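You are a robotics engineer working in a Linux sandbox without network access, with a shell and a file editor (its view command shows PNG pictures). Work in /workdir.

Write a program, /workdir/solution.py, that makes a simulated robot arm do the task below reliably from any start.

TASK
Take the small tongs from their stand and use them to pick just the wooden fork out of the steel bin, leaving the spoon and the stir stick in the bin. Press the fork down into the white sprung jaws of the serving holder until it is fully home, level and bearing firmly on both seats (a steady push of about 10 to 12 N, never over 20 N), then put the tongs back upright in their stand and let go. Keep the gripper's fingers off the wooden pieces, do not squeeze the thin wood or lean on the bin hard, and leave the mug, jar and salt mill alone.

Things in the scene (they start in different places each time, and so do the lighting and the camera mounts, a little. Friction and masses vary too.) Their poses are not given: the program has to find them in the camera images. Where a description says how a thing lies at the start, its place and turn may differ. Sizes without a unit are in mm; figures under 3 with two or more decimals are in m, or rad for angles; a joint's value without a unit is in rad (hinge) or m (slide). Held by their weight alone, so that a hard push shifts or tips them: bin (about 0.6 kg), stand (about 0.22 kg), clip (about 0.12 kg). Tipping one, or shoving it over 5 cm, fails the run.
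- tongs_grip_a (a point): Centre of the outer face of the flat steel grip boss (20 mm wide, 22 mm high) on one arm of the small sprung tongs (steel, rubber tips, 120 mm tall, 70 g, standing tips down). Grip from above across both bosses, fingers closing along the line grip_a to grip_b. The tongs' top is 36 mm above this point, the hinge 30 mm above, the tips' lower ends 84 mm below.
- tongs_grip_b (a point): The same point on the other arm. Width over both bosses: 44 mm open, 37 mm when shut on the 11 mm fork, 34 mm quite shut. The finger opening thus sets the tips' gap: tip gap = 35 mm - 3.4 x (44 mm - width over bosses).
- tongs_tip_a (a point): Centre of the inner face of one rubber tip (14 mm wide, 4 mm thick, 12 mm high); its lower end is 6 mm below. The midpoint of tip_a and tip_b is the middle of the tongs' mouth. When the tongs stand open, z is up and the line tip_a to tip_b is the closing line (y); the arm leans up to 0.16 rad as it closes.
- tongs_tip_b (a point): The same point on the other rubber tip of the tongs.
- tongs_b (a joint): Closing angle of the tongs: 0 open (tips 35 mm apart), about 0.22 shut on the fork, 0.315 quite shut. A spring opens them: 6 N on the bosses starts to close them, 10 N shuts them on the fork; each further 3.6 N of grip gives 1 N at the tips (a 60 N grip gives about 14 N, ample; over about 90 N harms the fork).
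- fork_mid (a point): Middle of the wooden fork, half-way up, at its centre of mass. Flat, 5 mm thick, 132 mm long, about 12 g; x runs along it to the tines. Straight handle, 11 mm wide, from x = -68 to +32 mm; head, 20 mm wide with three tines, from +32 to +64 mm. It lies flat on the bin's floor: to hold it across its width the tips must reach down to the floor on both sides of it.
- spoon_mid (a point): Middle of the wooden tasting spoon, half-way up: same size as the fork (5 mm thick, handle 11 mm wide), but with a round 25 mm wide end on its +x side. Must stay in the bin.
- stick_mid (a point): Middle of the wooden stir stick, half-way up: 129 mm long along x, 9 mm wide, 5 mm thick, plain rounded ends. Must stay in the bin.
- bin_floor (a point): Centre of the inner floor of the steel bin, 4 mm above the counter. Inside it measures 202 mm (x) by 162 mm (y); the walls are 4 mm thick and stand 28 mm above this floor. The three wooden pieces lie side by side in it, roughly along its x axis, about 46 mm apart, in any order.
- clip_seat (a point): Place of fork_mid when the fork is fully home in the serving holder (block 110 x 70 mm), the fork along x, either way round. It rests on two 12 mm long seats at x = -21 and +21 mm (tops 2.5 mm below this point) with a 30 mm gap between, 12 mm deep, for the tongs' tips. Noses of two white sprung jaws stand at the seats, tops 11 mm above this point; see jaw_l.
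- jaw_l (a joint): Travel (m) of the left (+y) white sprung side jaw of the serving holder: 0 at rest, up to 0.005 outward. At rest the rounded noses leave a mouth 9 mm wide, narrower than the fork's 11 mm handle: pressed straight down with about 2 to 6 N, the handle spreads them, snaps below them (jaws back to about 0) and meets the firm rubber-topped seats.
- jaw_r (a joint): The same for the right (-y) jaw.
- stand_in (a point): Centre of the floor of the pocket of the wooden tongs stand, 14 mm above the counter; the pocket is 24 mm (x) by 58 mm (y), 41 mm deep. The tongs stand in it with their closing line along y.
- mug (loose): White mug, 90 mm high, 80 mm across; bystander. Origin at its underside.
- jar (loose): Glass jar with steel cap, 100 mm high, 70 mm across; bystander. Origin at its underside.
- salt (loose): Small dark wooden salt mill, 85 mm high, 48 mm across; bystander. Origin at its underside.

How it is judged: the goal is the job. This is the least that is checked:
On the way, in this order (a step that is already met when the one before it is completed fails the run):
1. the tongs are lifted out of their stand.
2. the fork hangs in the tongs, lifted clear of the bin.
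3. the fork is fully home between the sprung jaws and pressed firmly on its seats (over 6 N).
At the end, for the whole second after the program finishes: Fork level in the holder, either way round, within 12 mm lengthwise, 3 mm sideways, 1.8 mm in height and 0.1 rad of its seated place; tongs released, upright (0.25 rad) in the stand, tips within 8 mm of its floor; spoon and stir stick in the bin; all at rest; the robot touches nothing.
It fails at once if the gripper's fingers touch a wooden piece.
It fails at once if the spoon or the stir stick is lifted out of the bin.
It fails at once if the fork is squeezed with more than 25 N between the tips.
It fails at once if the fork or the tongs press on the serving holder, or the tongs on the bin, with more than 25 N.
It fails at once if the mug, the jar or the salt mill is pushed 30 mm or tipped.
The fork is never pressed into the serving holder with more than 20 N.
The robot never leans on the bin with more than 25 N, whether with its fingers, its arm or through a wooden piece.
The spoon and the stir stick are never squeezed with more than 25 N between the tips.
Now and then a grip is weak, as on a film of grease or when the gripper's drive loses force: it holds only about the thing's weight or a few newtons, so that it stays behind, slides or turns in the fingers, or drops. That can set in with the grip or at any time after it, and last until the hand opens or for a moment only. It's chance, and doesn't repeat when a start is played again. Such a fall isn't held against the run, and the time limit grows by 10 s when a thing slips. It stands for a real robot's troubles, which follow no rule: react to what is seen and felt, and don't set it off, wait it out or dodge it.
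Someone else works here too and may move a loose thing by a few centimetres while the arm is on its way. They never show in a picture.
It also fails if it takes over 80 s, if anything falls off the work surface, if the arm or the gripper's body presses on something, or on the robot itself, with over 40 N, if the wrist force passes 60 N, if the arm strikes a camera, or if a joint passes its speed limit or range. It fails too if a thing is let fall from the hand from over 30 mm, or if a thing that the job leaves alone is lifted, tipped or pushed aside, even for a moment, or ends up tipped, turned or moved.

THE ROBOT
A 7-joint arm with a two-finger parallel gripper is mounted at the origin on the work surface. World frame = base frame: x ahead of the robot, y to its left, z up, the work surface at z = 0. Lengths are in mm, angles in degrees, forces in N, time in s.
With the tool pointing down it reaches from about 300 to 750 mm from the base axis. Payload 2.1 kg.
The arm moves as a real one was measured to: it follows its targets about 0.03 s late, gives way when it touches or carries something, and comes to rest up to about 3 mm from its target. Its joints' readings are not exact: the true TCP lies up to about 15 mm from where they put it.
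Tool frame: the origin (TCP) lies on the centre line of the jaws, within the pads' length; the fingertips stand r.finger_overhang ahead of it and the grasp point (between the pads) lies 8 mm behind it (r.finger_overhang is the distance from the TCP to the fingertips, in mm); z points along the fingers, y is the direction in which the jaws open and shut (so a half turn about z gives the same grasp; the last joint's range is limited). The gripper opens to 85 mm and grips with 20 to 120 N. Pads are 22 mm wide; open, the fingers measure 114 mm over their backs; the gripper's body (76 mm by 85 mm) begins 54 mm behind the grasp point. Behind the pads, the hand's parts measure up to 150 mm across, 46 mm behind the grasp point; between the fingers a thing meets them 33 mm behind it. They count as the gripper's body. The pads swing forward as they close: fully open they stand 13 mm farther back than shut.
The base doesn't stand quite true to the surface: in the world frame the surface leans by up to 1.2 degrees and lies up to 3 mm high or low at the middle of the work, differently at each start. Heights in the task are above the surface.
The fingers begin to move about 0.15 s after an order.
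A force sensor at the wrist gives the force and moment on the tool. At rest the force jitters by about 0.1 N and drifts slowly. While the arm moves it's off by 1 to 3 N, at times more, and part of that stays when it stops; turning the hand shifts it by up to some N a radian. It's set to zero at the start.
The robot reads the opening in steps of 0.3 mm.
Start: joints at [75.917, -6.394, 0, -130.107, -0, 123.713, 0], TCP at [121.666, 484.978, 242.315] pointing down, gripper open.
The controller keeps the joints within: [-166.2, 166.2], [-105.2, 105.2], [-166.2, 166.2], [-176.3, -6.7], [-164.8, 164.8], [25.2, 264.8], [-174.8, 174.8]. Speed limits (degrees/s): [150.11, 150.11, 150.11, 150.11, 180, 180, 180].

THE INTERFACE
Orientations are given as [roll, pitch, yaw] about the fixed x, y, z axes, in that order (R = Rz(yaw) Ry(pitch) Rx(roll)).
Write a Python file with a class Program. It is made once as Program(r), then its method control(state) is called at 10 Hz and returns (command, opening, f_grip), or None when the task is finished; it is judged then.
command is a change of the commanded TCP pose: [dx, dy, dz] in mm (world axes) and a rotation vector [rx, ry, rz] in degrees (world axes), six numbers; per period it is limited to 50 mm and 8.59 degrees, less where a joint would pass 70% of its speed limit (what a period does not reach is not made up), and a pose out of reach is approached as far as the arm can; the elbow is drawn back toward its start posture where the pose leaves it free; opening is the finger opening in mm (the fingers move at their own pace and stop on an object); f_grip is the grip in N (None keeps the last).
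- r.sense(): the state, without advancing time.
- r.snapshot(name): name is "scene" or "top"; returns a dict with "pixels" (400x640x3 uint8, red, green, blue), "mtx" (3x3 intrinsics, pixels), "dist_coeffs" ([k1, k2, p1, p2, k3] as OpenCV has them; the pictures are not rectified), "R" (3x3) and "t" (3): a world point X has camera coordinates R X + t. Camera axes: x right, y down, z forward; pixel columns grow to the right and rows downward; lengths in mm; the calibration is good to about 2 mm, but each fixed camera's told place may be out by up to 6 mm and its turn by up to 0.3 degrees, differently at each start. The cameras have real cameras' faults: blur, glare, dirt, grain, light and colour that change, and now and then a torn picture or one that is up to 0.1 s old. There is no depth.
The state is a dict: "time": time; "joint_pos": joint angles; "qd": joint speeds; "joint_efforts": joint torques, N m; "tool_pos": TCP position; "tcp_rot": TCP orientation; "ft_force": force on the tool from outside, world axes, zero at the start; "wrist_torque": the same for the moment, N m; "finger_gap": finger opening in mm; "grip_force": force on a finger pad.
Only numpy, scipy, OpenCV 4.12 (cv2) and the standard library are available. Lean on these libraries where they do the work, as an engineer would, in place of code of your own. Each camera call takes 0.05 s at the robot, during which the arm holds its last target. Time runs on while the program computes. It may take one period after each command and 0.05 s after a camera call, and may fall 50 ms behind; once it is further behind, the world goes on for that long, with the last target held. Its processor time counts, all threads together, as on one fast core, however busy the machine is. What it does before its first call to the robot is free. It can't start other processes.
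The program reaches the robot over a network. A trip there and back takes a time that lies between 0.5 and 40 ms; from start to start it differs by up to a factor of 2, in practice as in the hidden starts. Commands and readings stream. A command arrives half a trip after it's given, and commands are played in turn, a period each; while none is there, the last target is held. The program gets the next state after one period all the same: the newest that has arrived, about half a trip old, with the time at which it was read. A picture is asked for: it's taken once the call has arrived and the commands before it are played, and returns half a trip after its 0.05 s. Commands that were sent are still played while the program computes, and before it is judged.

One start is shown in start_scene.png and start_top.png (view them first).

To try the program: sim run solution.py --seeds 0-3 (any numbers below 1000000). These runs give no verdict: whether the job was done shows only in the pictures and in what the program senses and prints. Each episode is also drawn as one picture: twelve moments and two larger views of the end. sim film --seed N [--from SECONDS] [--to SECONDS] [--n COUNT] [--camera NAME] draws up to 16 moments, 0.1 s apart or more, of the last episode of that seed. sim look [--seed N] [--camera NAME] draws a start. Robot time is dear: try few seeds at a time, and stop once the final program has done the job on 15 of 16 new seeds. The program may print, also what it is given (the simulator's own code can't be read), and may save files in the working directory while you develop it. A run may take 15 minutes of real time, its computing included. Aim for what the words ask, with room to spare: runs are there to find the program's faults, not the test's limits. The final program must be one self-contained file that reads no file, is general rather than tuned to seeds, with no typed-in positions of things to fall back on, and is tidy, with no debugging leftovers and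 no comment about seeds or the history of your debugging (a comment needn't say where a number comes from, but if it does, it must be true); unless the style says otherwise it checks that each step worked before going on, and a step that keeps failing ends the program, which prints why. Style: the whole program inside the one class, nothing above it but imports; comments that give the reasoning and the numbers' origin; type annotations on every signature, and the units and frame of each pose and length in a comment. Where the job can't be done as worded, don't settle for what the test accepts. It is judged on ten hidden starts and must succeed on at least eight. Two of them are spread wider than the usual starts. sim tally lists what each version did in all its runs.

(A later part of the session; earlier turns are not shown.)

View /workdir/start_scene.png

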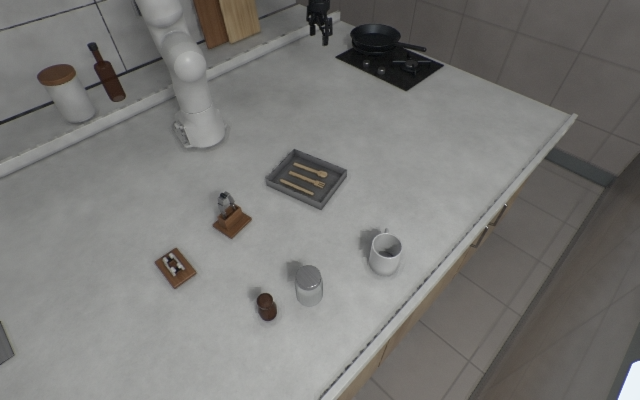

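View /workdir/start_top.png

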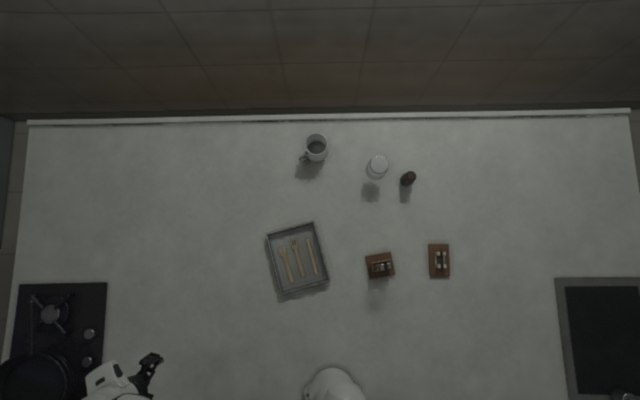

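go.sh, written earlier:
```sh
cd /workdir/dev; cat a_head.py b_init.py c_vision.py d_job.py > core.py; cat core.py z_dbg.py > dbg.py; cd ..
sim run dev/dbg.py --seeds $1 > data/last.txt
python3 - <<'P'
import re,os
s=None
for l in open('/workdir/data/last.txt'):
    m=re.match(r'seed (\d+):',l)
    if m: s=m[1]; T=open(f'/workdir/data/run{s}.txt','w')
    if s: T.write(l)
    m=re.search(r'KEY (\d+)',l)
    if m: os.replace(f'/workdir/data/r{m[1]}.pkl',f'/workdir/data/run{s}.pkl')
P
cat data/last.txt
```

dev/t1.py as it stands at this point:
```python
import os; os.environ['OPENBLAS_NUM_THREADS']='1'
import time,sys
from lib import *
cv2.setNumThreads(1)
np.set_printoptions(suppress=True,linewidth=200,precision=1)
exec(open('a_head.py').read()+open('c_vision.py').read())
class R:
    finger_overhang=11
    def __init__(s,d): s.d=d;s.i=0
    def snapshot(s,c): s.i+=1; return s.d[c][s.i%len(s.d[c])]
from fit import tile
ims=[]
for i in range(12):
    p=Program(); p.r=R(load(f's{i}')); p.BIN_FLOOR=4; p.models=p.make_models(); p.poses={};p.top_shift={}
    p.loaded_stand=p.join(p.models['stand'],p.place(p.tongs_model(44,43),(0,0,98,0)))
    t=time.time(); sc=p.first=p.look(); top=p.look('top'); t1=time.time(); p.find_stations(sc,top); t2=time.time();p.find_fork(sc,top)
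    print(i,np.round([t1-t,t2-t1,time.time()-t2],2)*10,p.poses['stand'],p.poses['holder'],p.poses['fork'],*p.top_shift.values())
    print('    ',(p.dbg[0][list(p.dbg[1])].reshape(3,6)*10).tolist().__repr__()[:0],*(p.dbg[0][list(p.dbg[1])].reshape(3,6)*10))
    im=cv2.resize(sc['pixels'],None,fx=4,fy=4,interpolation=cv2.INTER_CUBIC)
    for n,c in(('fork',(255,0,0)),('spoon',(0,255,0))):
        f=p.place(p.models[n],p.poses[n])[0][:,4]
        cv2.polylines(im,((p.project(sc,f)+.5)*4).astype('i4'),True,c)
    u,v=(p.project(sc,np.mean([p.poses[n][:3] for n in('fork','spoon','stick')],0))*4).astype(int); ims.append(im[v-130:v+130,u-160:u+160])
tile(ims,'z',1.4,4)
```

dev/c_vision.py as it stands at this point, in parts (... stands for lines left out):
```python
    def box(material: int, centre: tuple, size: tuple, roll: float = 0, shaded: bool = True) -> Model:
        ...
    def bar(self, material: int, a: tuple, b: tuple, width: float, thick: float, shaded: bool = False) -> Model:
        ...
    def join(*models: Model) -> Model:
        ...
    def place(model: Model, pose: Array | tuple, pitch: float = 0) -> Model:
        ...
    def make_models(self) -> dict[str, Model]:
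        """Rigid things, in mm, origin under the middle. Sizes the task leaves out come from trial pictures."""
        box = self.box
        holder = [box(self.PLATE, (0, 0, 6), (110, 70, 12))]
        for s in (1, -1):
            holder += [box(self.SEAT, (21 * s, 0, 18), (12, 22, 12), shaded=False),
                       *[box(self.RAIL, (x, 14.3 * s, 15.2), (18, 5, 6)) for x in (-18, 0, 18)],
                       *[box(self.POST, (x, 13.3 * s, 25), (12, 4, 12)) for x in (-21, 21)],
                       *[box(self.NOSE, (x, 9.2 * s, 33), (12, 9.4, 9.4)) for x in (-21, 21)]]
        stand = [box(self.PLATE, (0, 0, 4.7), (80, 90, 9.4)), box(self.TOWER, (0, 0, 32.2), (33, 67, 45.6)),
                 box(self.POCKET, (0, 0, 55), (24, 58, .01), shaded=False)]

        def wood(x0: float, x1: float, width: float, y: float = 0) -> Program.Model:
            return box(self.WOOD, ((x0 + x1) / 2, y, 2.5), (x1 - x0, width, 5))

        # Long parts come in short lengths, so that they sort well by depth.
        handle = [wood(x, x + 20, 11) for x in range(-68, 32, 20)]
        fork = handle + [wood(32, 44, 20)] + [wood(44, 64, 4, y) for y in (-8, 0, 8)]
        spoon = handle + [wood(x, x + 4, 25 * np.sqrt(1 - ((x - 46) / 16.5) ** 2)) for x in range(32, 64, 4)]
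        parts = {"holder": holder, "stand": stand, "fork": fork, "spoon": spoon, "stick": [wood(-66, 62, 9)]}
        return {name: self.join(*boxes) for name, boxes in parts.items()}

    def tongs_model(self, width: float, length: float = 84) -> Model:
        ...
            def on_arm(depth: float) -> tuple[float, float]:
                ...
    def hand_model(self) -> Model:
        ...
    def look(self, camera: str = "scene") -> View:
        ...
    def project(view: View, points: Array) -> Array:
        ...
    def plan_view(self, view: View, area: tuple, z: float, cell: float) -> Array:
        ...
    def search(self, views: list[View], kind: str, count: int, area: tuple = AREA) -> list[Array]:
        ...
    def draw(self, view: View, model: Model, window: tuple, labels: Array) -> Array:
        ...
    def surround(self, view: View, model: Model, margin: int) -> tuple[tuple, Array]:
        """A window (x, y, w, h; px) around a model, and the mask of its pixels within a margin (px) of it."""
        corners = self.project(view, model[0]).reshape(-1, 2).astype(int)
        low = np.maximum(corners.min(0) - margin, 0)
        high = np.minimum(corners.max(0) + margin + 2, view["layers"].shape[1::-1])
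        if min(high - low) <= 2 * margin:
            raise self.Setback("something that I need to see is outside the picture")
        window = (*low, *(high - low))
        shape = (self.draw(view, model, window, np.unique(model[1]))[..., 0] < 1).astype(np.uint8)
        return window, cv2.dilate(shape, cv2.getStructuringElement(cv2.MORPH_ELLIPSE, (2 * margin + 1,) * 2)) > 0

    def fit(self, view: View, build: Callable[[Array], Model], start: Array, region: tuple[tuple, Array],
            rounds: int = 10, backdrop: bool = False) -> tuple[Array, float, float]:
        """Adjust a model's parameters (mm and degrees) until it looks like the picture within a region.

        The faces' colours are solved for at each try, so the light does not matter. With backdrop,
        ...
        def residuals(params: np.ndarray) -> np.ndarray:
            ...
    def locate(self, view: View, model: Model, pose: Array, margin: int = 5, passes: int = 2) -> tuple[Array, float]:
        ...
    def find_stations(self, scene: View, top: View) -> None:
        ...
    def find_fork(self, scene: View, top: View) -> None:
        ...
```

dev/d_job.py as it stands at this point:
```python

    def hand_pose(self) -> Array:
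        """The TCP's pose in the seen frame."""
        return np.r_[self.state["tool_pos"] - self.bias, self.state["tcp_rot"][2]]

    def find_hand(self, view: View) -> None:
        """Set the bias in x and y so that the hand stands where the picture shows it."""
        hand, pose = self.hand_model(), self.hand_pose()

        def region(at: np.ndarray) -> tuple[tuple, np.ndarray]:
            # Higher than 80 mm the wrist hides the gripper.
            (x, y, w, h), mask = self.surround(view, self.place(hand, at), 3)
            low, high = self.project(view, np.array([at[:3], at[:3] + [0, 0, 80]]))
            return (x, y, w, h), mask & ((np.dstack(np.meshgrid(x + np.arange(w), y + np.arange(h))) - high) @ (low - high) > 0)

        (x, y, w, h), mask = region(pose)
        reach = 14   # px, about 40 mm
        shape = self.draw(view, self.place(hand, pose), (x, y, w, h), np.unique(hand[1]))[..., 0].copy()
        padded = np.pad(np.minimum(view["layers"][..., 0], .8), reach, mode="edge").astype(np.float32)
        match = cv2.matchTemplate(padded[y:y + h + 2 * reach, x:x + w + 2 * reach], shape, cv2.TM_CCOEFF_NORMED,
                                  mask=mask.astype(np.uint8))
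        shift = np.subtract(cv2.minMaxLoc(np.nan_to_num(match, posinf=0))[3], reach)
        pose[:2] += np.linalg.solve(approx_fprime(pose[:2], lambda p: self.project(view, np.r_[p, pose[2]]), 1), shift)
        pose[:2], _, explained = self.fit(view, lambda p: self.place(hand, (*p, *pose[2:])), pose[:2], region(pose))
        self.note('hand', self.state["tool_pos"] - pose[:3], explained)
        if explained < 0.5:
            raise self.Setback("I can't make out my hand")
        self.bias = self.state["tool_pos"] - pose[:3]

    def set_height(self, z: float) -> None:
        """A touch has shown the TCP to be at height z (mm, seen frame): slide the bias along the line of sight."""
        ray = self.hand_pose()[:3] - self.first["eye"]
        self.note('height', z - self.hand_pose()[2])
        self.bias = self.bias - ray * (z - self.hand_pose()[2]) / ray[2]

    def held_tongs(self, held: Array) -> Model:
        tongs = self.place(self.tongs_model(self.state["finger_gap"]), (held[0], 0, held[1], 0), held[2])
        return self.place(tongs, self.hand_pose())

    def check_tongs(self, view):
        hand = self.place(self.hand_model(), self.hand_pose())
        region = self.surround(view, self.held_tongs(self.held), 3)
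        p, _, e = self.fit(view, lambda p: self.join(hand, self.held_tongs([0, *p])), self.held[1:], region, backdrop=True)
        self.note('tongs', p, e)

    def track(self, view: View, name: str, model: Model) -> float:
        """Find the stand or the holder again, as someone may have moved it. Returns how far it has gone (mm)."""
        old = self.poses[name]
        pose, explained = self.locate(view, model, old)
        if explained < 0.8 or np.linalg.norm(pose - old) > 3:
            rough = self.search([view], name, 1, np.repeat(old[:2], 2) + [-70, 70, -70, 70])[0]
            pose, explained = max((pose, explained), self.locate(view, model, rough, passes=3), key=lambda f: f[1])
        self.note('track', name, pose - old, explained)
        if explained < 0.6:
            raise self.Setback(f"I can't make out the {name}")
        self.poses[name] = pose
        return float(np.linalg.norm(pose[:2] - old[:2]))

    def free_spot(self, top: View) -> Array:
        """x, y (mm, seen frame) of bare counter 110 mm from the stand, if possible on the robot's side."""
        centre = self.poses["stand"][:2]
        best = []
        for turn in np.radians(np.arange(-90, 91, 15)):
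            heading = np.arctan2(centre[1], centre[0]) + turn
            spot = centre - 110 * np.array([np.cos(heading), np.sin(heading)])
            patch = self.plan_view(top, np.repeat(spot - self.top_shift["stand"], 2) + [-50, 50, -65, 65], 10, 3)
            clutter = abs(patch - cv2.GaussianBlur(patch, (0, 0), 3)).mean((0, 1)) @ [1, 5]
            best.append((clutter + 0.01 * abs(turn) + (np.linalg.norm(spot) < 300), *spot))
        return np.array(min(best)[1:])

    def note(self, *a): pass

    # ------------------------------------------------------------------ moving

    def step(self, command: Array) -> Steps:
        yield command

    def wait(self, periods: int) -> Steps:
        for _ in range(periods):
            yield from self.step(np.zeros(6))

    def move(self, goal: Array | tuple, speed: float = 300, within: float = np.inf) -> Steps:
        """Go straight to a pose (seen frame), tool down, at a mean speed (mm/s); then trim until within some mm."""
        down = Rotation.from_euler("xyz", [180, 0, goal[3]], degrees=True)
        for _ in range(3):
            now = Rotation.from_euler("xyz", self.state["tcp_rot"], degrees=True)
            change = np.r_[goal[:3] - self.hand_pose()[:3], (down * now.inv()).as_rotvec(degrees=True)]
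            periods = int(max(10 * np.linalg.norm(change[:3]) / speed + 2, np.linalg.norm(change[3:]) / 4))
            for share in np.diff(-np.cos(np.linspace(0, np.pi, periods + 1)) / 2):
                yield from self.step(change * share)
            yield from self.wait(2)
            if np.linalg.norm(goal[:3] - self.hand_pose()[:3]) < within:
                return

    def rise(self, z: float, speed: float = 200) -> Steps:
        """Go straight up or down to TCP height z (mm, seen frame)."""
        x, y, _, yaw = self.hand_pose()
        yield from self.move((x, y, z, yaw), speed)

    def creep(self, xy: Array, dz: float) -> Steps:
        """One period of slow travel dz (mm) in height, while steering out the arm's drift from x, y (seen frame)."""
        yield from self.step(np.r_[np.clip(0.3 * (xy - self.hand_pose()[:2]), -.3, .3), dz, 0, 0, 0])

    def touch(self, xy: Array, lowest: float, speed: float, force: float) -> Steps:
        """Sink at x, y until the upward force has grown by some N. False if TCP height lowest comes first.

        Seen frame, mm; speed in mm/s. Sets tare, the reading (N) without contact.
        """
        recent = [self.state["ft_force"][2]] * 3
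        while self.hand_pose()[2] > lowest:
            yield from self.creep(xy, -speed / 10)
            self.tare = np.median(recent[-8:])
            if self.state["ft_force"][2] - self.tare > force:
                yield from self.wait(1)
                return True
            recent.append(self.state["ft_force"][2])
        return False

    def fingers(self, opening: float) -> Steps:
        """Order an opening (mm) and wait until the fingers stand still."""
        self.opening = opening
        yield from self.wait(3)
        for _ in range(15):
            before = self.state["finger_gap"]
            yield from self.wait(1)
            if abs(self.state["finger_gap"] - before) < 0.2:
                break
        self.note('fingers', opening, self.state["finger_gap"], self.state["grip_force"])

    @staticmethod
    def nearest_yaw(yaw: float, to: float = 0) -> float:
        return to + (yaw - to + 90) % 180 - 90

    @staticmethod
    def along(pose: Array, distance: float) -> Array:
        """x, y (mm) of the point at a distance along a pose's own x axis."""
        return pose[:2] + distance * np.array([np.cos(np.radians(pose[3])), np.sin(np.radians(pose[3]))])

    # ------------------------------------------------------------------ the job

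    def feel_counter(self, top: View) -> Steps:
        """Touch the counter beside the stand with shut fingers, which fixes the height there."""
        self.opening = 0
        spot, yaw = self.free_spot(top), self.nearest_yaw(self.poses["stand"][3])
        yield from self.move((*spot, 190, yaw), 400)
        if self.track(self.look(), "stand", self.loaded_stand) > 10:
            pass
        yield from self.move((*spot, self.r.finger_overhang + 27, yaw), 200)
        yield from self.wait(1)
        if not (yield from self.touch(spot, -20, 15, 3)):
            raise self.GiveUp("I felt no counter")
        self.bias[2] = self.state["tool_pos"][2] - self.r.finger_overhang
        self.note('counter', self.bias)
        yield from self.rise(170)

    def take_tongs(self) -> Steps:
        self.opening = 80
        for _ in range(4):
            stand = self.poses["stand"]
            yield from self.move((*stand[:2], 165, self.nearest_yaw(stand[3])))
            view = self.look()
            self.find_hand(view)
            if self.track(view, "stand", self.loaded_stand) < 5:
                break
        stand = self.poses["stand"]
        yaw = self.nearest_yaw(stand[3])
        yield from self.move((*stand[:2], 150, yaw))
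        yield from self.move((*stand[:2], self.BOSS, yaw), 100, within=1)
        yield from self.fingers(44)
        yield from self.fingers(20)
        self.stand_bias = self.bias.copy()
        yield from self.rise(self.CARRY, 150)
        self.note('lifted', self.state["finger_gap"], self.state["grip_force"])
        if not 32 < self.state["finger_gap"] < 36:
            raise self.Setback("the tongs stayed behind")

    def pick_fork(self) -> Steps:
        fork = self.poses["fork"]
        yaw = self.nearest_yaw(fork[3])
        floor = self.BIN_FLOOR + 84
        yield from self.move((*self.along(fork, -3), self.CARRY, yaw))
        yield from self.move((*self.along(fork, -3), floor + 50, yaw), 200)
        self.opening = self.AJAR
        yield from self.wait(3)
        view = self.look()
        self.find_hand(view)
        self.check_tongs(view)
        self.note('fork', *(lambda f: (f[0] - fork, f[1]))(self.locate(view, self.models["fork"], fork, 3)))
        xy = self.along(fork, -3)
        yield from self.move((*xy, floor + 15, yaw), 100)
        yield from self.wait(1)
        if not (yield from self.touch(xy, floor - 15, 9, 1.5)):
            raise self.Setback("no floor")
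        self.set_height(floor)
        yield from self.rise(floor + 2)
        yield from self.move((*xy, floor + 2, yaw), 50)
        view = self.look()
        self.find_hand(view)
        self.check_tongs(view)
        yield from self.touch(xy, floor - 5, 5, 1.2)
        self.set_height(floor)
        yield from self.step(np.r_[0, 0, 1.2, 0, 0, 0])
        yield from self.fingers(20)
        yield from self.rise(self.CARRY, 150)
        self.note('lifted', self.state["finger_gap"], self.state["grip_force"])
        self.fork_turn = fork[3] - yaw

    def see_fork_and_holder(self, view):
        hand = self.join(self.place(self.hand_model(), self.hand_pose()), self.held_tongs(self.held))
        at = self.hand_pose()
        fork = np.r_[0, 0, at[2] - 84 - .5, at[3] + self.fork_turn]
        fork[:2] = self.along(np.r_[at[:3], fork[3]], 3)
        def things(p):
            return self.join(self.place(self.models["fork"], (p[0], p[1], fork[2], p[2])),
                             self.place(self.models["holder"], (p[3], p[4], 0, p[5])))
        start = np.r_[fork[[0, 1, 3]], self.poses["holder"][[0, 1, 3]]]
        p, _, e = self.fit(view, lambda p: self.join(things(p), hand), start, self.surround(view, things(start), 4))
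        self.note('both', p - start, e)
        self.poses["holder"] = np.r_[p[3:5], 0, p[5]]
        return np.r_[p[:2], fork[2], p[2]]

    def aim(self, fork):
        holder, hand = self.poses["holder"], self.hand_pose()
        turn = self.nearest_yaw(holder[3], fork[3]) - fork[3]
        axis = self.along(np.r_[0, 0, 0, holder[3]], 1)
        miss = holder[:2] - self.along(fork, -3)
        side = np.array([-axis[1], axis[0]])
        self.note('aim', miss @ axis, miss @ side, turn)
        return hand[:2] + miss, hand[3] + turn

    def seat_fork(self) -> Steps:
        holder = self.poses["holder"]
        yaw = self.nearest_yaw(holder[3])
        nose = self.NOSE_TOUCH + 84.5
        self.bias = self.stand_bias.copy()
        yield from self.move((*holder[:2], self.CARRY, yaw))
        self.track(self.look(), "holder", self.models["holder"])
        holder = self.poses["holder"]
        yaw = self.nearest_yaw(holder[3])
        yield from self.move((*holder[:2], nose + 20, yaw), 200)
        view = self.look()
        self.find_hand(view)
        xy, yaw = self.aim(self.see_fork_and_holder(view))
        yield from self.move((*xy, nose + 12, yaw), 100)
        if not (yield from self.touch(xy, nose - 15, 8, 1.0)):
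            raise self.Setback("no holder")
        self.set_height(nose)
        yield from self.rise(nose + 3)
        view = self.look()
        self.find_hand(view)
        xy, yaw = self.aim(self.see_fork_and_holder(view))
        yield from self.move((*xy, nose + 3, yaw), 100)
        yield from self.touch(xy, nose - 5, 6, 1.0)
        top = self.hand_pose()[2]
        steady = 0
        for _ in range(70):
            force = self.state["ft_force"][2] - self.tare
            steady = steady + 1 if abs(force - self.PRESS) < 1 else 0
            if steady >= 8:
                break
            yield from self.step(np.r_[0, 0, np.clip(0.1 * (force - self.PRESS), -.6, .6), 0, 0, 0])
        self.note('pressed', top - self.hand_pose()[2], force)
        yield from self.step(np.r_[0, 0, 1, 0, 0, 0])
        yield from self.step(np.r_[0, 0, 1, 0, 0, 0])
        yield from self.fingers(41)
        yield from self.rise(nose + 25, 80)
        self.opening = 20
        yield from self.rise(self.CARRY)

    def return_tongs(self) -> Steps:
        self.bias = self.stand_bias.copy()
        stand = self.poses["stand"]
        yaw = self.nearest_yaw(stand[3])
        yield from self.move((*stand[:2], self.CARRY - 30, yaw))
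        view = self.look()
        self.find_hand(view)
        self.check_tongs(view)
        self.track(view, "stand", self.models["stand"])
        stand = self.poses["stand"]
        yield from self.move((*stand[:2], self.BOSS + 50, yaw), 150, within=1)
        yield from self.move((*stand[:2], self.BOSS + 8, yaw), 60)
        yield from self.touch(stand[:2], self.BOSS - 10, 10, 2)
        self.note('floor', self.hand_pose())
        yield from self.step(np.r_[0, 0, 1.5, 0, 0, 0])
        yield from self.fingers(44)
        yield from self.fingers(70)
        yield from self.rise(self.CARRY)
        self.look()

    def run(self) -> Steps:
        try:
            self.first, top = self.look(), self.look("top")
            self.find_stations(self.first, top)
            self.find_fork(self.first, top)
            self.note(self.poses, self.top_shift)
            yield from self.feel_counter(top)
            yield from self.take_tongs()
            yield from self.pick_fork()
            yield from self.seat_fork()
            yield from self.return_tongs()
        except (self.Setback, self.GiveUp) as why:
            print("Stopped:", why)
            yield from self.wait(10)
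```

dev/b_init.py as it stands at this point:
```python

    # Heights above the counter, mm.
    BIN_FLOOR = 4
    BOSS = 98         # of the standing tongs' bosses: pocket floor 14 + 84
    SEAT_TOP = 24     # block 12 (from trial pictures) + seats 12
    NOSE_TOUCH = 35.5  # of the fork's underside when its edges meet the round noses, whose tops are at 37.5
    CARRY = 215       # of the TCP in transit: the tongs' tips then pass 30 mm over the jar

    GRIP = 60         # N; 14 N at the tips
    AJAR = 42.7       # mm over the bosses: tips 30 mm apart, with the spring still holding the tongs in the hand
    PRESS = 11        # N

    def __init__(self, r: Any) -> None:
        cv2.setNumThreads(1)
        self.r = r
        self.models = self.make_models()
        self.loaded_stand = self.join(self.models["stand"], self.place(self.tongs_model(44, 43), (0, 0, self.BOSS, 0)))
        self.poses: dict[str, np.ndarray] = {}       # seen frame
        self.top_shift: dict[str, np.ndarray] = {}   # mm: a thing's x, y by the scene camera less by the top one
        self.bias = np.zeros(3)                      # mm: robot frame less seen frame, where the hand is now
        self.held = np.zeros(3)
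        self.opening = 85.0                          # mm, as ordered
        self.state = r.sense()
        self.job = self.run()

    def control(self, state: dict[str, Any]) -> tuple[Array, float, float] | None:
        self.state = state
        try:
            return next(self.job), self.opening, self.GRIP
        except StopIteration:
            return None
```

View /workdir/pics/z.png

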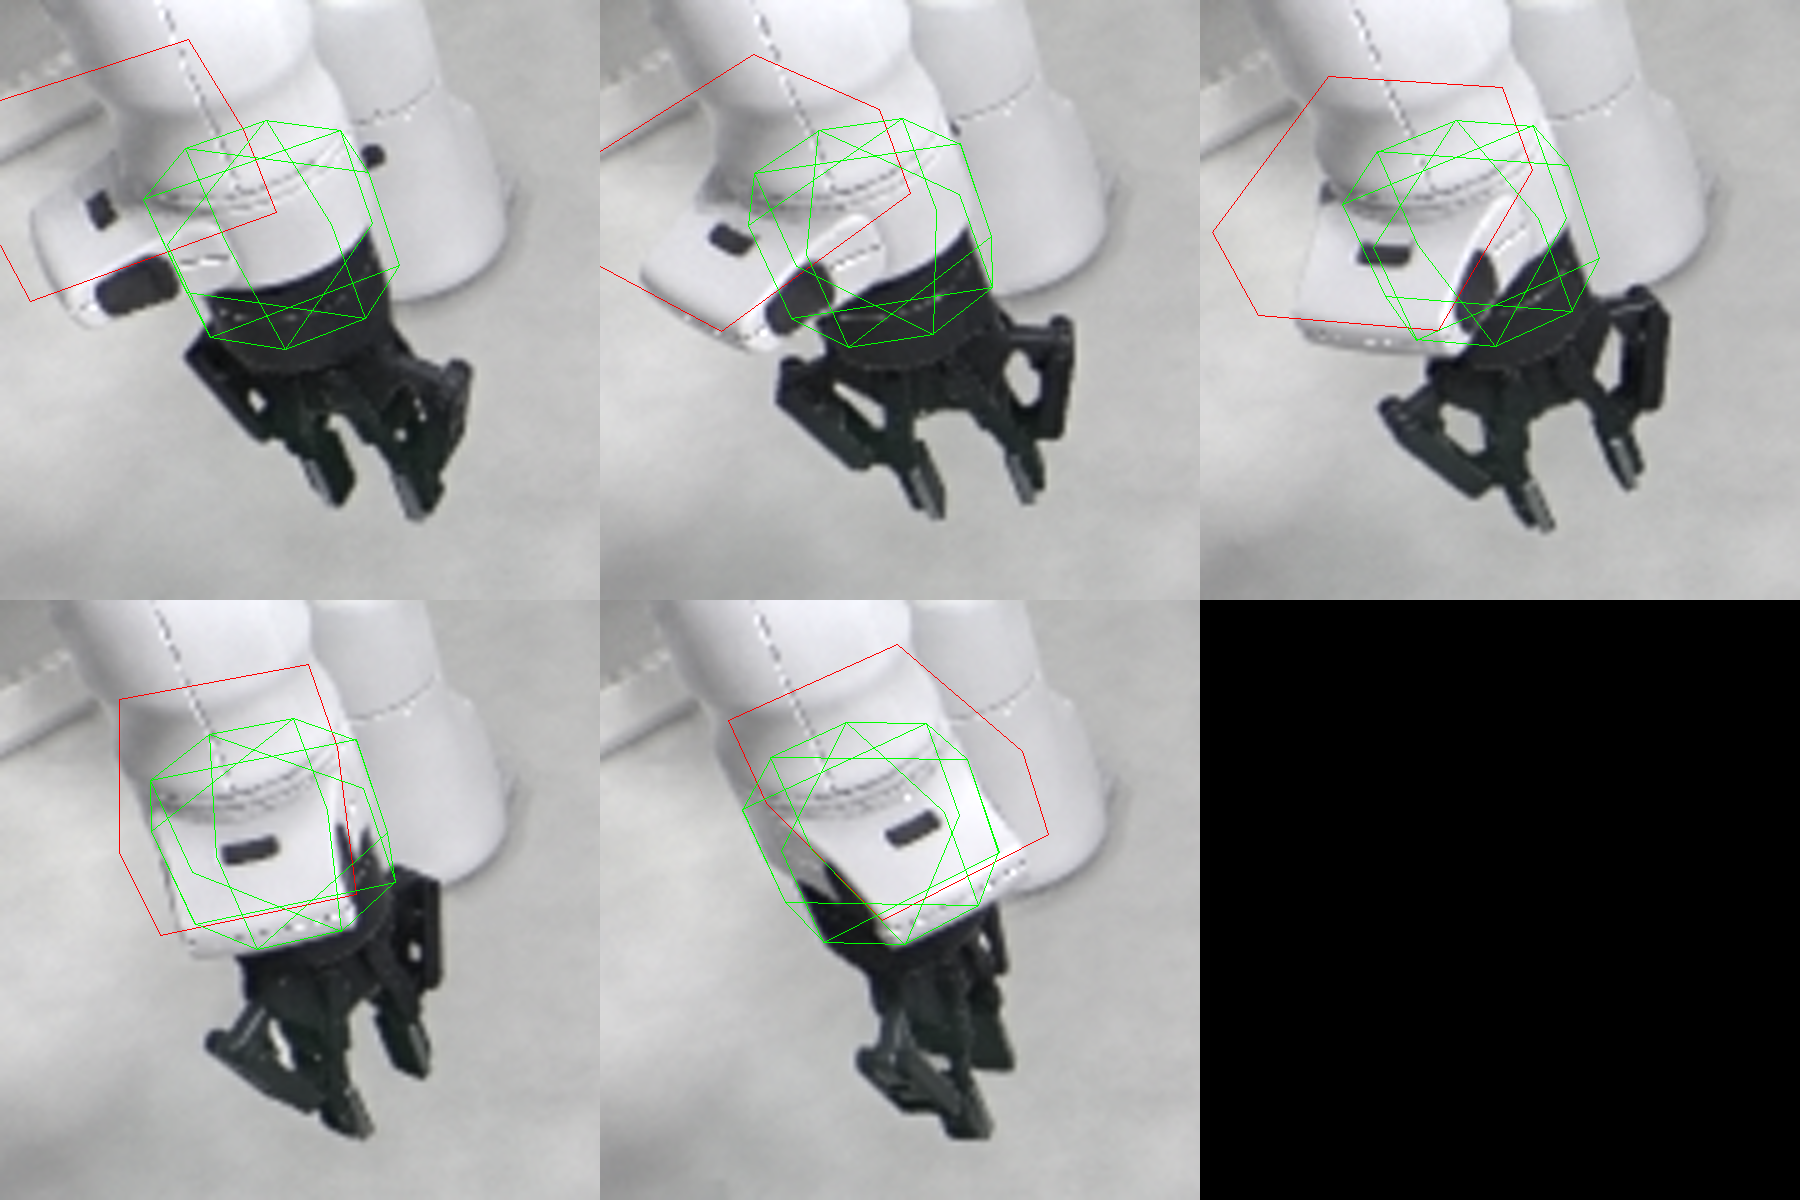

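```bash
cd /workdir/dev; python3 - <<'E'
import re
s=open('c_vision.py').read()
s=s.replace('''        shape = (self.draw(view, model, window, np.unique(model[1]))[..., 0] < 1).astype(np.uint8)
        return window, cv2.dilate(shape, cv2.getStructuringElement(cv2.MORPH_ELLIPSE, (2 * margin + 1,) * 2)) > 0
''','''        shape = (self.draw(view, model, window, np.unique(model[1]))[..., 0] < 1).astype(np.uint8)
        mask = cv2.dilate(shape, cv2.getStructuringElement(cv2.MORPH_ELLIPSE, (2 * margin + 1,) * 2))
        for part in self.project(view, self.place(self.models["wrist"], self.hand_pose())[0]):
            cv2.fillConvexPoly(mask, cv2.convexHull((part.reshape(-1, 2) - low).astype(np.int32)), 0)
        if mask.sum() < 60:
            raise self.Setback("my wrist hides something that I need to see")
        return window, mask > 0
''')
s=s.replace('''"stick": [wood(-66, 62, 9)]}''','''"stick": [wood(-66, 62, 9)],
                 "wrist": wrist}''')
s=s.replace('''        parts = {"holder"''','''        # Hand frame: generous bounds of the flange and of the wrist's handle, which only hide things.
        wrist = [self.place(box(self.BLACK, centre, size), (0, 0, 0, -45))
                 for centre, size in (((0, 0, 160), (84, 84, 90)), ((48, 0, 190), (96, 80, 70)))]
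        parts = {"holder"''')
open('c_vision.py','w').write(s)
s=open('d_job.py').read()
a=s.index('        hand, pose = self.hand_model()'); b=s.index('        reach = 14')
s=s[:a]+'''        hand, pose = self.hand_model(), self.hand_pose()
        whole = self.join(hand, self.held_tongs(self.held)) if self.holding else hand
        (x, y, w, h), mask = self.surround(view, self.place(hand, pose), 3)
'''+s[b:]
s=s.replace('''self.fit(view, lambda p: self.place(hand, (*p, *pose[2:])), pose[:2], region(pose))''','''self.fit(view, lambda p: self.place(whole, (*p, *pose[2:])), pose[:2],
                                          self.surround(view, self.place(hand, pose), 3), backdrop=True)''')
s=s.replace('''        tongs = self.place(self.tongs_model(self.state["finger_gap"]), (held[0], 0, held[1], 0), held[2])
        return self.place(tongs, self.hand_pose())''','''        return self.place(self.tongs_model(min(self.state["finger_gap"] + 1.3, 44)), (held[0], 0, held[1], 0), held[2])''')
s=s.replace('''        hand = self.place(self.hand_model(), self.hand_pose())
        region = self.surround(view, self.held_tongs(self.held), 3)
        p, _, e = self.fit(view, lambda p: self.join(hand, self.held_tongs([0, *p])), self.held[1:], region, backdrop=True)''','''        hand, at = self.hand_model(), self.hand_pose()
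        region = self.surround(view, self.place(self.held_tongs(self.held), at), 3)
        p, _, e = self.fit(view, lambda p: self.place(self.join(hand, self.held_tongs([0, *p])), at), self.held[1:], region, backdrop=True)''')
s=s.replace("self.join(self.place(self.hand_model(), self.hand_pose()), self.held_tongs(self.held))","self.place(self.join(self.hand_model(), self.held_tongs(self.held)), self.hand_pose())")
s=s.replace('''    def fingers(self, opening: float) -> Steps:
        """Order an opening (mm) and wait until the fingers stand still."""
''','''    def fingers(self, opening: float) -> Steps:
        """Order an opening (mm) and wait until the fingers stand still."""
        for self.opening in np.arange(*np.clip([self.state["finger_gap"], opening], 34, 47), 1.5 * np.sign(opening - self.state["finger_gap"])):
            yield from self.wait(1)
''')
s=s.replace('''        yield from self.move((*stand[:2], self.BOSS, yaw), 100, within=1)
        yield from self.fingers(44)
        yield from self.fingers(20)
''','''        yield from self.move((*stand[:2], self.BOSS, yaw), 100, within=1)
        yield from self.fingers(50)
        yield from self.fingers(self.AJAR)
        yield from self.rise(self.BOSS + 4)
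        yield from self.fingers(20)
        self.holding = True
''')
s=s.replace('''            raise self.Setback("the tongs stayed behind")
''','''            raise self.Setback("the tongs stayed behind")
        view = self.look()
        self.find_hand(view)
        self.check_tongs(view)
''')
s=s.replace('''        yield from self.step(np.r_[0, 0, 1, 0, 0, 0])
        yield from self.step(np.r_[0, 0, 1, 0, 0, 0])
''','''        yield from self.unload()
''')
s=s.replace('''        yield from self.step(np.r_[0, 0, 1.2, 0, 0, 0])
''','''        yield from self.unload()
''')
s=s.replace('''        yield from self.touch(stand[:2], self.BOSS - 10, 10, 2)
''','''        yield from self.fingers(self.AJAR)
        yield from self.touch(stand[:2], self.BOSS - 10, 10, 1.5)
''')
s=s.replace('''        yield from self.step(np.r_[0, 0, 1.5, 0, 0, 0])
        yield from self.fingers(44)
''','''        yield from self.unload()
        self.holding = False
''')
s=s.replace('''    def fingers(''','''    def unload(self) -> Steps:
        """Ease off until the contact force is gone."""
        for _ in range(20):
            force = self.state["ft_force"][2] - self.tare
            if force < 0.6:
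                return
            yield from self.step(np.r_[0, 0, np.clip(0.2 * force, .5, 1.5), 0, 0, 0])

    def fingers(''')
s=s.replace('''        yield from self.rise(self.CARRY)

    def return''','''        yield from self.rise(self.CARRY)
        self.look()

    def return''')
open('d_job.py','w').write(s)
s=open('b_init.py').read()
s=s.replace("        self.held =","        self.holding = False\n        self.held =")
open('b_init.py','w').write(s)
E
bash go.sh 3-10 | grep -v "fingers\|0.0 {"
```

```text
seed 3: ran (46.81 s, 1.04 s of it while the program computed)
  peaks (forces smoothed over 0.04 s; joint_speed as a share of its limit): {'wrist_N': 9.97, 'joint_speed': 0.55}; upsets: ['clip was moved 25 mm at 4.0 s']
  printed:
    3.5 track stand [-0.27 -0.11  0.   -0.26] 0.85
    6.8 counter [0.   0.   1.08]
    8.6 hand [1.97 2.99 1.08] 0.84
    8.6 track stand [ 0.11  0.1   0.   -1.14] 0.85
    14.1 lifted 32.76 60.92
    14.1 hand [0.19 3.45 1.08] 0.83
    14.1 tongs [ 3.81 -2.22] 0.86
    16.2 hand [1.37 5.35 1.08] 0.86
    16.2 tongs [ 3.95 -0.63] 0.84
    16.2 fork [ 0.01 -0.01  0.   -0.02] 0.97
    19.0 height -1.97
    19.8 hand [3.5  3.97 3.05] 0.88
    19.8 tongs [ 2.92 -1.23] 0.8
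    20.7 height -0.12
    23.2 lifted 35.56 59.84
    24.8 track holder [-13.04  21.47   0.    -0.92] 0.77
    25.7 hand [1.16 0.71 1.08] 0.74
    25.7 both [-0.46  2.73 -3.33  0.87 -0.73  0.95] 0.89
    25.7 aim 2.29 -4.26 4.32
    28.2 height -0.11
    28.6 hand [0.05 0.93 1.19] 0.63
    28.6 both [-1.5   3.02 -2.98  0.06 -0.04  0.34] 0.83
    28.6 aim -1.34 0.02 -0.01
    34.2 pressed 11.69 10.71
    38.4 hand [0.8  3.18 1.08] 0.83
    38.4 tongs [ 3.95 -1.76] 0.85
    38.4 track stand [ 1.42 -0.21  0.   -0.77] 0.83
    43.1 floor [ 615.6  -116.97   98.94  -17.38]
    KEY 431362
seed 4: ran (45.83 s, 1.19 s of it while the program computed)
  peaks (forces smoothed over 0.04 s; joint_speed as a share of its limit): {'wrist_N': 15.16, 'joint_speed': 0.52}
  printed:
    3.2 track stand [-0.  0.  0. -0.] 0.95
    5.9 counter [ 0.    0.   10.43]
    7.7 hand [19.94 -6.79 10.43] 0.82
    7.7 track stand [-0.02  0.01  0.   -0.01] 0.96
    13.2 lifted 32.48 60.71
    13.2 hand [18.35 -6.63 10.43] 0.79
    13.2 tongs [ 3.18 -0.87] 0.84
    15.8 hand [16.63 -8.13 10.43] 0.82
    15.8 tongs [1.58 0.36] 0.81
    15.8 fork [ 0.9  -0.94  0.    0.2 ] 0.92
    18.7 height 0.8
    19.5 hand [16.19 -6.52  9.63] 0.84
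    19.5 tongs [1.18 0.74] 0.69
    20.5 height -0.07
    23.0 lifted 35.56 60.16
    25.0 track holder [-0.51 -0.18  0.    0.34] 0.79
    25.9 hand [17.24 -3.53 10.43] 0.78
    25.9 both [-0.2   2.81 -1.07  0.05  0.21 -0.43] 0.92
    25.9 aim -2.8 0.84 0.87
    28.1 height -1.37
    28.5 hand [18.58 -3.95 11.8 ] 0.75
    28.5 both [-0.11  2.35 -1.14  0.41  0.02  0.55] 0.9
    28.5 aim 0.57 0.82 0.47
    33.7 pressed 10.49 10.84
    37.9 hand [18.63 -6.63 10.43] 0.76
    37.9 tongs [3.24 0.47] 0.85
    37.9 track stand [ 0.1   0.01  0.   -0.03] 0.96
    42.2 floor [ 454.98 -112.31   98.34    7.12]
    KEY 387291
seed 5: ran (46.62 s, 1.27 s of it while the program computed)
  peaks (forces smoothed over 0.04 s; joint_speed as a share of its limit): {'wrist_N': 11.74, 'joint_speed': 0.48}
  printed:
    3.4 track stand [0.   0.   0.   0.01] 0.93
    6.6 counter [0.   0.   3.43]
    8.4 hand [5.75 2.83 3.43] 0.84
    8.4 track stand [-0. -0.  0. -0.] 0.93
    13.8 lifted 32.76 60.97
    13.8 hand [3.84 3.09 3.43] 0.88
    13.8 tongs [ 3.18 -0.97] 0.91
    16.3 hand [4.03 6.09 3.43] 0.87
    16.3 tongs [1.54 0.62] 0.88
    16.3 fork [ 2.03 -0.72  0.   -0.68] 0.47
    18.4 height -6.43
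    19.4 hand [ 8.93 -0.08  9.86] 0.87
    19.4 tongs [-7.42  0.94] 0.86
    20.4 height 0.09
    23.0 lifted 35.56 60.19
    25.0 track holder [ 0.06  0.04  0.   -0.24] 0.92
    25.9 hand [4.14 2.15 3.43] 0.86
    25.9 both [ 5.6   5.19 -1.35  0.18 -0.11  0.42] 0.91
    25.9 aim -8.17 -2.6 1.84
    28.4 height 1.08
    28.8 hand [3.12 2.49 2.35] 0.86
    28.8 both [ 5.14  5.54 -1.34  0.62 -0.65  0.08] 0.9
    28.8 aim -0.85 0.05 0.04
    34.4 pressed 12.82 10.82
    38.8 hand [4.11 3.03 3.43] 0.89
    38.8 tongs [ 3.36 -0.72] 0.88
    38.8 track stand [-0.35  1.38  0.    0.35] 0.92
    42.9 floor [512.09 -21.57  98.81   2.96]
    KEY 430955
seed 6: ran (47.53 s, 1.67 s of it while the program computed)
  peaks (forces smoothed over 0.04 s; joint_speed as a share of its limit): {'wrist_N': 9.89, 'joint_speed': 0.5}
  printed:
    3.6 track stand [-0.13 -0.54  0.    0.2 ] 0.93
    6.3 counter [0.   0.   9.92]
    8.1 hand [12.14 -3.16  9.92] 0.79
    8.1 track stand [ 0.29  0.27  0.   -0.88] 0.94
    14.0 lifted 32.48 60.7
    14.0 hand [10.61 -2.11  9.92] 0.81
    14.0 tongs [ 4.52 -2.42] 0.88
    16.3 hand [ 9.42 -2.21  9.92] 0.84
    16.3 tongs [-3.33  3.55] 0.83
    16.3 fork [-0.31 -0.42  0.   -0.39] 0.93
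    19.2 height -1.26
    20.0 hand [10.64 -1.78 11.18] 0.83
    20.0 tongs [2.61 2.19] 0.83
    20.9 height -0.07
    23.4 lifted 35.56 59.97
    25.3 track holder [-0.01  0.    0.   -0.  ] 0.85
    26.2 hand [ 7.73 -0.53  9.92] 0.82
    26.2 both [-0.21  4.48 -1.04  0.37  0.28  0.11] 0.89
    26.2 aim -3.45 -1.52 1.18
    28.7 height 0.7
    29.1 hand [ 7.35 -0.65  9.22] 0.83
    29.1 both [-0.28  4.59 -0.67  0.24  0.18  0.57] 0.89
    29.1 aim -1.22 0.05 0.19
    34.5 pressed 10.55 10.89
    39.0 hand [11.44 -2.65  9.92] 0.82
    39.0 tongs [ 3.1  -1.75] 0.83
    39.0 track stand [-0.   -0.01  0.   -0.02] 0.94
    43.8 floor [550.38 -23.94  98.45   4.68]
    KEY 403849
seed 7: ran (44.93 s, 1.31 s of it while the program computed)
  peaks (forces smoothed over 0.04 s; joint_speed as a share of its limit): {'wrist_N': 9.97, 'joint_speed': 0.52}
  printed:
    3.7 track stand [-0.17 -0.    0.    0.21] 0.91
    6.8 counter [0.  0.  4.2]
    8.6 hand [ 6.66 -2.14  4.2 ] 0.89
    8.6 track stand [ 0.25 -0.21  0.   -0.53] 0.91
    14.0 lifted 32.76 60.77
    14.0 hand [ 5.49 -1.86  4.2 ] 0.87
    14.0 tongs [ 2.5  -1.56] 0.88
    16.4 hand [ 5.71 -1.27  4.2 ] 0.89
    16.4 tongs [4.2  0.09] 0.9
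    16.4 fork [-0.72 -0.09  0.    0.11] 0.95
    18.6 height -5.22
    19.4 hand [ 9.16 -5.16  9.42] 0.91
    19.4 tongs [-0.08 -0.08] 0.88
    20.5 height 0.03
    23.1 lifted 35.56 59.83
    24.8 track holder [-0.08  0.4   0.   -0.4 ] 0.81
    25.7 hand [ 6.75 -2.51  4.2 ] 0.86
    25.7 both [-2.32  2.56 -0.32  1.04 -0.41 -0.02] 0.91
    25.7 aim 3.49 -2.31 0.35
    28.3 height 1.54
    28.7 hand [ 4.79 -1.61  2.66] 0.83
    28.7 both [-6.63  2.82  0.12  1.15 -0.91 -0.38] 0.9
    28.7 aim 2.42 0.26 -0.82
    32.4 pressed 1.5 10.69
    36.5 hand [ 6.03 -1.97  4.2 ] 0.89
    36.5 tongs [ 2.9 -1.6] 0.89
    36.5 track stand [ 1.19 -1.53  0.    1.09] 0.92
    41.2 floor [575.82 -99.06  98.73 -13.28]
    KEY 453278
seed 8: ran (46.61 s, 1.14 s of it while the program computed)
  peaks (forces smoothed over 0.04 s; joint_speed as a share of its limit): {'wrist_N': 10.32, 'joint_speed': 0.49}; upsets: ['clip was moved 16 mm at 25.5 s']
  printed:
    2.8 track stand [0. 0. 0. 0.] 0.92
    5.8 counter [0.   0.   5.99]
    7.6 hand [-2.23  5.07  5.99] 0.79
    7.6 track stand [ 0.23 -0.27  0.    0.  ] 0.87
    13.5 lifted 32.76 60.97
    13.5 hand [-4.04  4.99  5.99] 0.88
    13.5 tongs [ 1.67 -0.09] 0.92
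    15.8 hand [-4.98  8.34  5.99] 0.86
    15.8 tongs [0.06 3.39] 0.88
    15.8 fork [ 1.7  -1.14  0.    0.58] 0.94
    18.7 height -0.22
    19.5 hand [-4.97  9.22  6.22] 0.86
    19.5 tongs [-0.79  1.1 ] 0.82
    20.6 height 0.01
    23.1 lifted 35.56 59.78
    25.1 track holder [ 0.02  0.06  0.   -0.08] 0.9
    26.0 hand [-2.12  2.34  5.99] 0.88
    26.0 both [ 4.06  2.51 -0.43  9.31 12.72  0.6 ] 0.93
    26.0 aim 5.5 7.67 1.27
    28.4 height -0.54
    28.8 hand [-2.31  2.69  6.54] 0.88
    28.8 both [ 2.33  2.25 -1.22  0.17 -1.26 -0.43] 0.91
    28.8 aim 0.51 -0.28 0.22
    34.1 pressed 12.39 10.76
    38.4 hand [-3.77  4.61  5.99] 0.9
    38.4 tongs [-14.78  -2.29] 0.9
    38.4 track stand [ 0.06 -0.1   0.   -0.26] 0.92
    42.8 floor [528.57  29.14  97.71  16.95]
    KEY 391857
seed 9: ran (47.69 s, 1.31 s of it while the program computed)
  peaks (forces smoothed over 0.04 s; joint_speed as a share of its limit): {'wrist_N': 10.07, 'joint_speed': 0.53}; upsets: ['clip was moved 22 mm at 9.4 s']
  printed:
    3.6 track stand [0. 0. 0. 0.] 0.91
    6.5 counter [0.   0.   7.33]
    8.3 hand [11.14 -3.57  7.33] 0.9
    8.3 track stand [-0. -0.  0. -0.] 0.9
    14.2 lifted 32.48 60.79
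    14.2 hand [ 9.66 -3.12  7.33] 0.87
    14.2 tongs [4.37 0.92] 0.9
    16.6 hand [ 9.97 -3.38  7.33] 0.9
    16.6 tongs [-1.18  2.57] 0.9
    16.6 fork [-0.2  -0.04  0.   -0.6 ] 0.66
    19.8 height 1.33
    20.6 hand [10.28 -2.31  6.  ] 0.87
    20.6 tongs [ 0.18 -0.52] 0.84
    21.5 height -0.08
    24.0 lifted 35.28 60.54
    25.9 track holder [-19.19 -10.74   0.    -0.17] 0.89
    26.8 hand [ 9.55 -2.22  7.33] 0.83
    26.8 both [ 4.08  4.8  -1.26  0.33 -0.26 -0.06] 0.92
    26.8 aim -6.35 -1.13 1.22
    29.0 height -1.84
    29.4 hand [10.4  -2.94  9.16] 0.75
    29.4 both [ 3.06  3.75 -0.17  0.9  -0.29  1.12] 0.91
    29.4 aim 1.73 0.11 0.04
    34.8 pressed 11.46 10.72
    39.1 hand [ 9.85 -3.16  7.33] 0.9
    39.1 tongs [4.91 1.25] 0.87
    39.1 track stand [-0. -0.  0. -0.] 0.92
    43.9 floor [587.32 -82.43  98.57  -9.4 ]
    KEY 452234
seed 10: ran (46.53 s, 1.26 s of it while the program computed)
  peaks (forces smoothed over 0.04 s; joint_speed as a share of its limit): {'wrist_N': 13.27, 'joint_speed': 0.51}
  printed:
    2.9 track stand [-0. -0.  0.  0.] 0.88
    5.7 counter [0.   0.   9.13]
    7.5 hand [ 9.81 -8.25  9.13] 0.78
    7.5 track stand [-0.02 -0.13  0.    0.43] 0.88
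    13.4 lifted 32.48 60.63
    13.4 hand [ 6.52 -7.68  9.13] 0.89
    13.4 tongs [-2.04 -0.71] 0.92
    15.6 hand [ 4.57 -7.8   9.13] 0.82
    15.6 tongs [3.7  2.31] 0.85
    15.6 fork [ 0.1  -0.41  0.   -0.22] 0.82
    18.4 height -1.97
    19.2 hand [ 6.22 -8.44 11.1 ] 0.86
    19.2 tongs [0.   0.01] 0.84
    20.3 height 0.04
    22.9 lifted 35.56 59.72
    24.7 track holder [0. 0. 0. 0.] 0.92
    25.6 hand [ 7.65 -6.89  9.13] 0.84
    25.6 both [ 2.04  5.05 -2.86  0.8  -0.15  0.4 ] 0.89
    25.6 aim -4.3 -2.7 3.49
    28.1 height 0.04
    28.5 hand [ 7.15 -6.9   9.09] 0.82
    28.5 both [ 4.09  4.58 -1.4   0.98 -1.2   0.25] 0.88
    28.5 aim -2.49 0.1 -1.34
    34.0 pressed 10.91 10.87
    38.2 hand [ 7.32 -8.29  9.13] 0.91
    38.2 tongs [-2.35 -1.02] 0.9
    38.2 track stand [-0.51  0.88  0.    0.15] 0.91
    42.9 floor [467.    19.14  98.3   15.65]
    KEY 432274
seed 3 drawn, picture: /workdir/pics/film_27_3.png
seed 4 drawn, picture: /workdir/pics/film_27_4.png
seed 5 drawn, picture: /workdir/pics/film_27_5.png
seed 6 drawn, picture: /workdir/pics/film_27_6.png
seed 7 drawn, picture: /workdir/pics/film_27_7.png
seed 8 drawn, picture: /workdir/pics/film_27_8.png
seed 9 drawn, picture: /workdir/pics/film_27_9.png
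seed 10 drawn, picture: /workdir/pics/film_27_10.png
8 run
```

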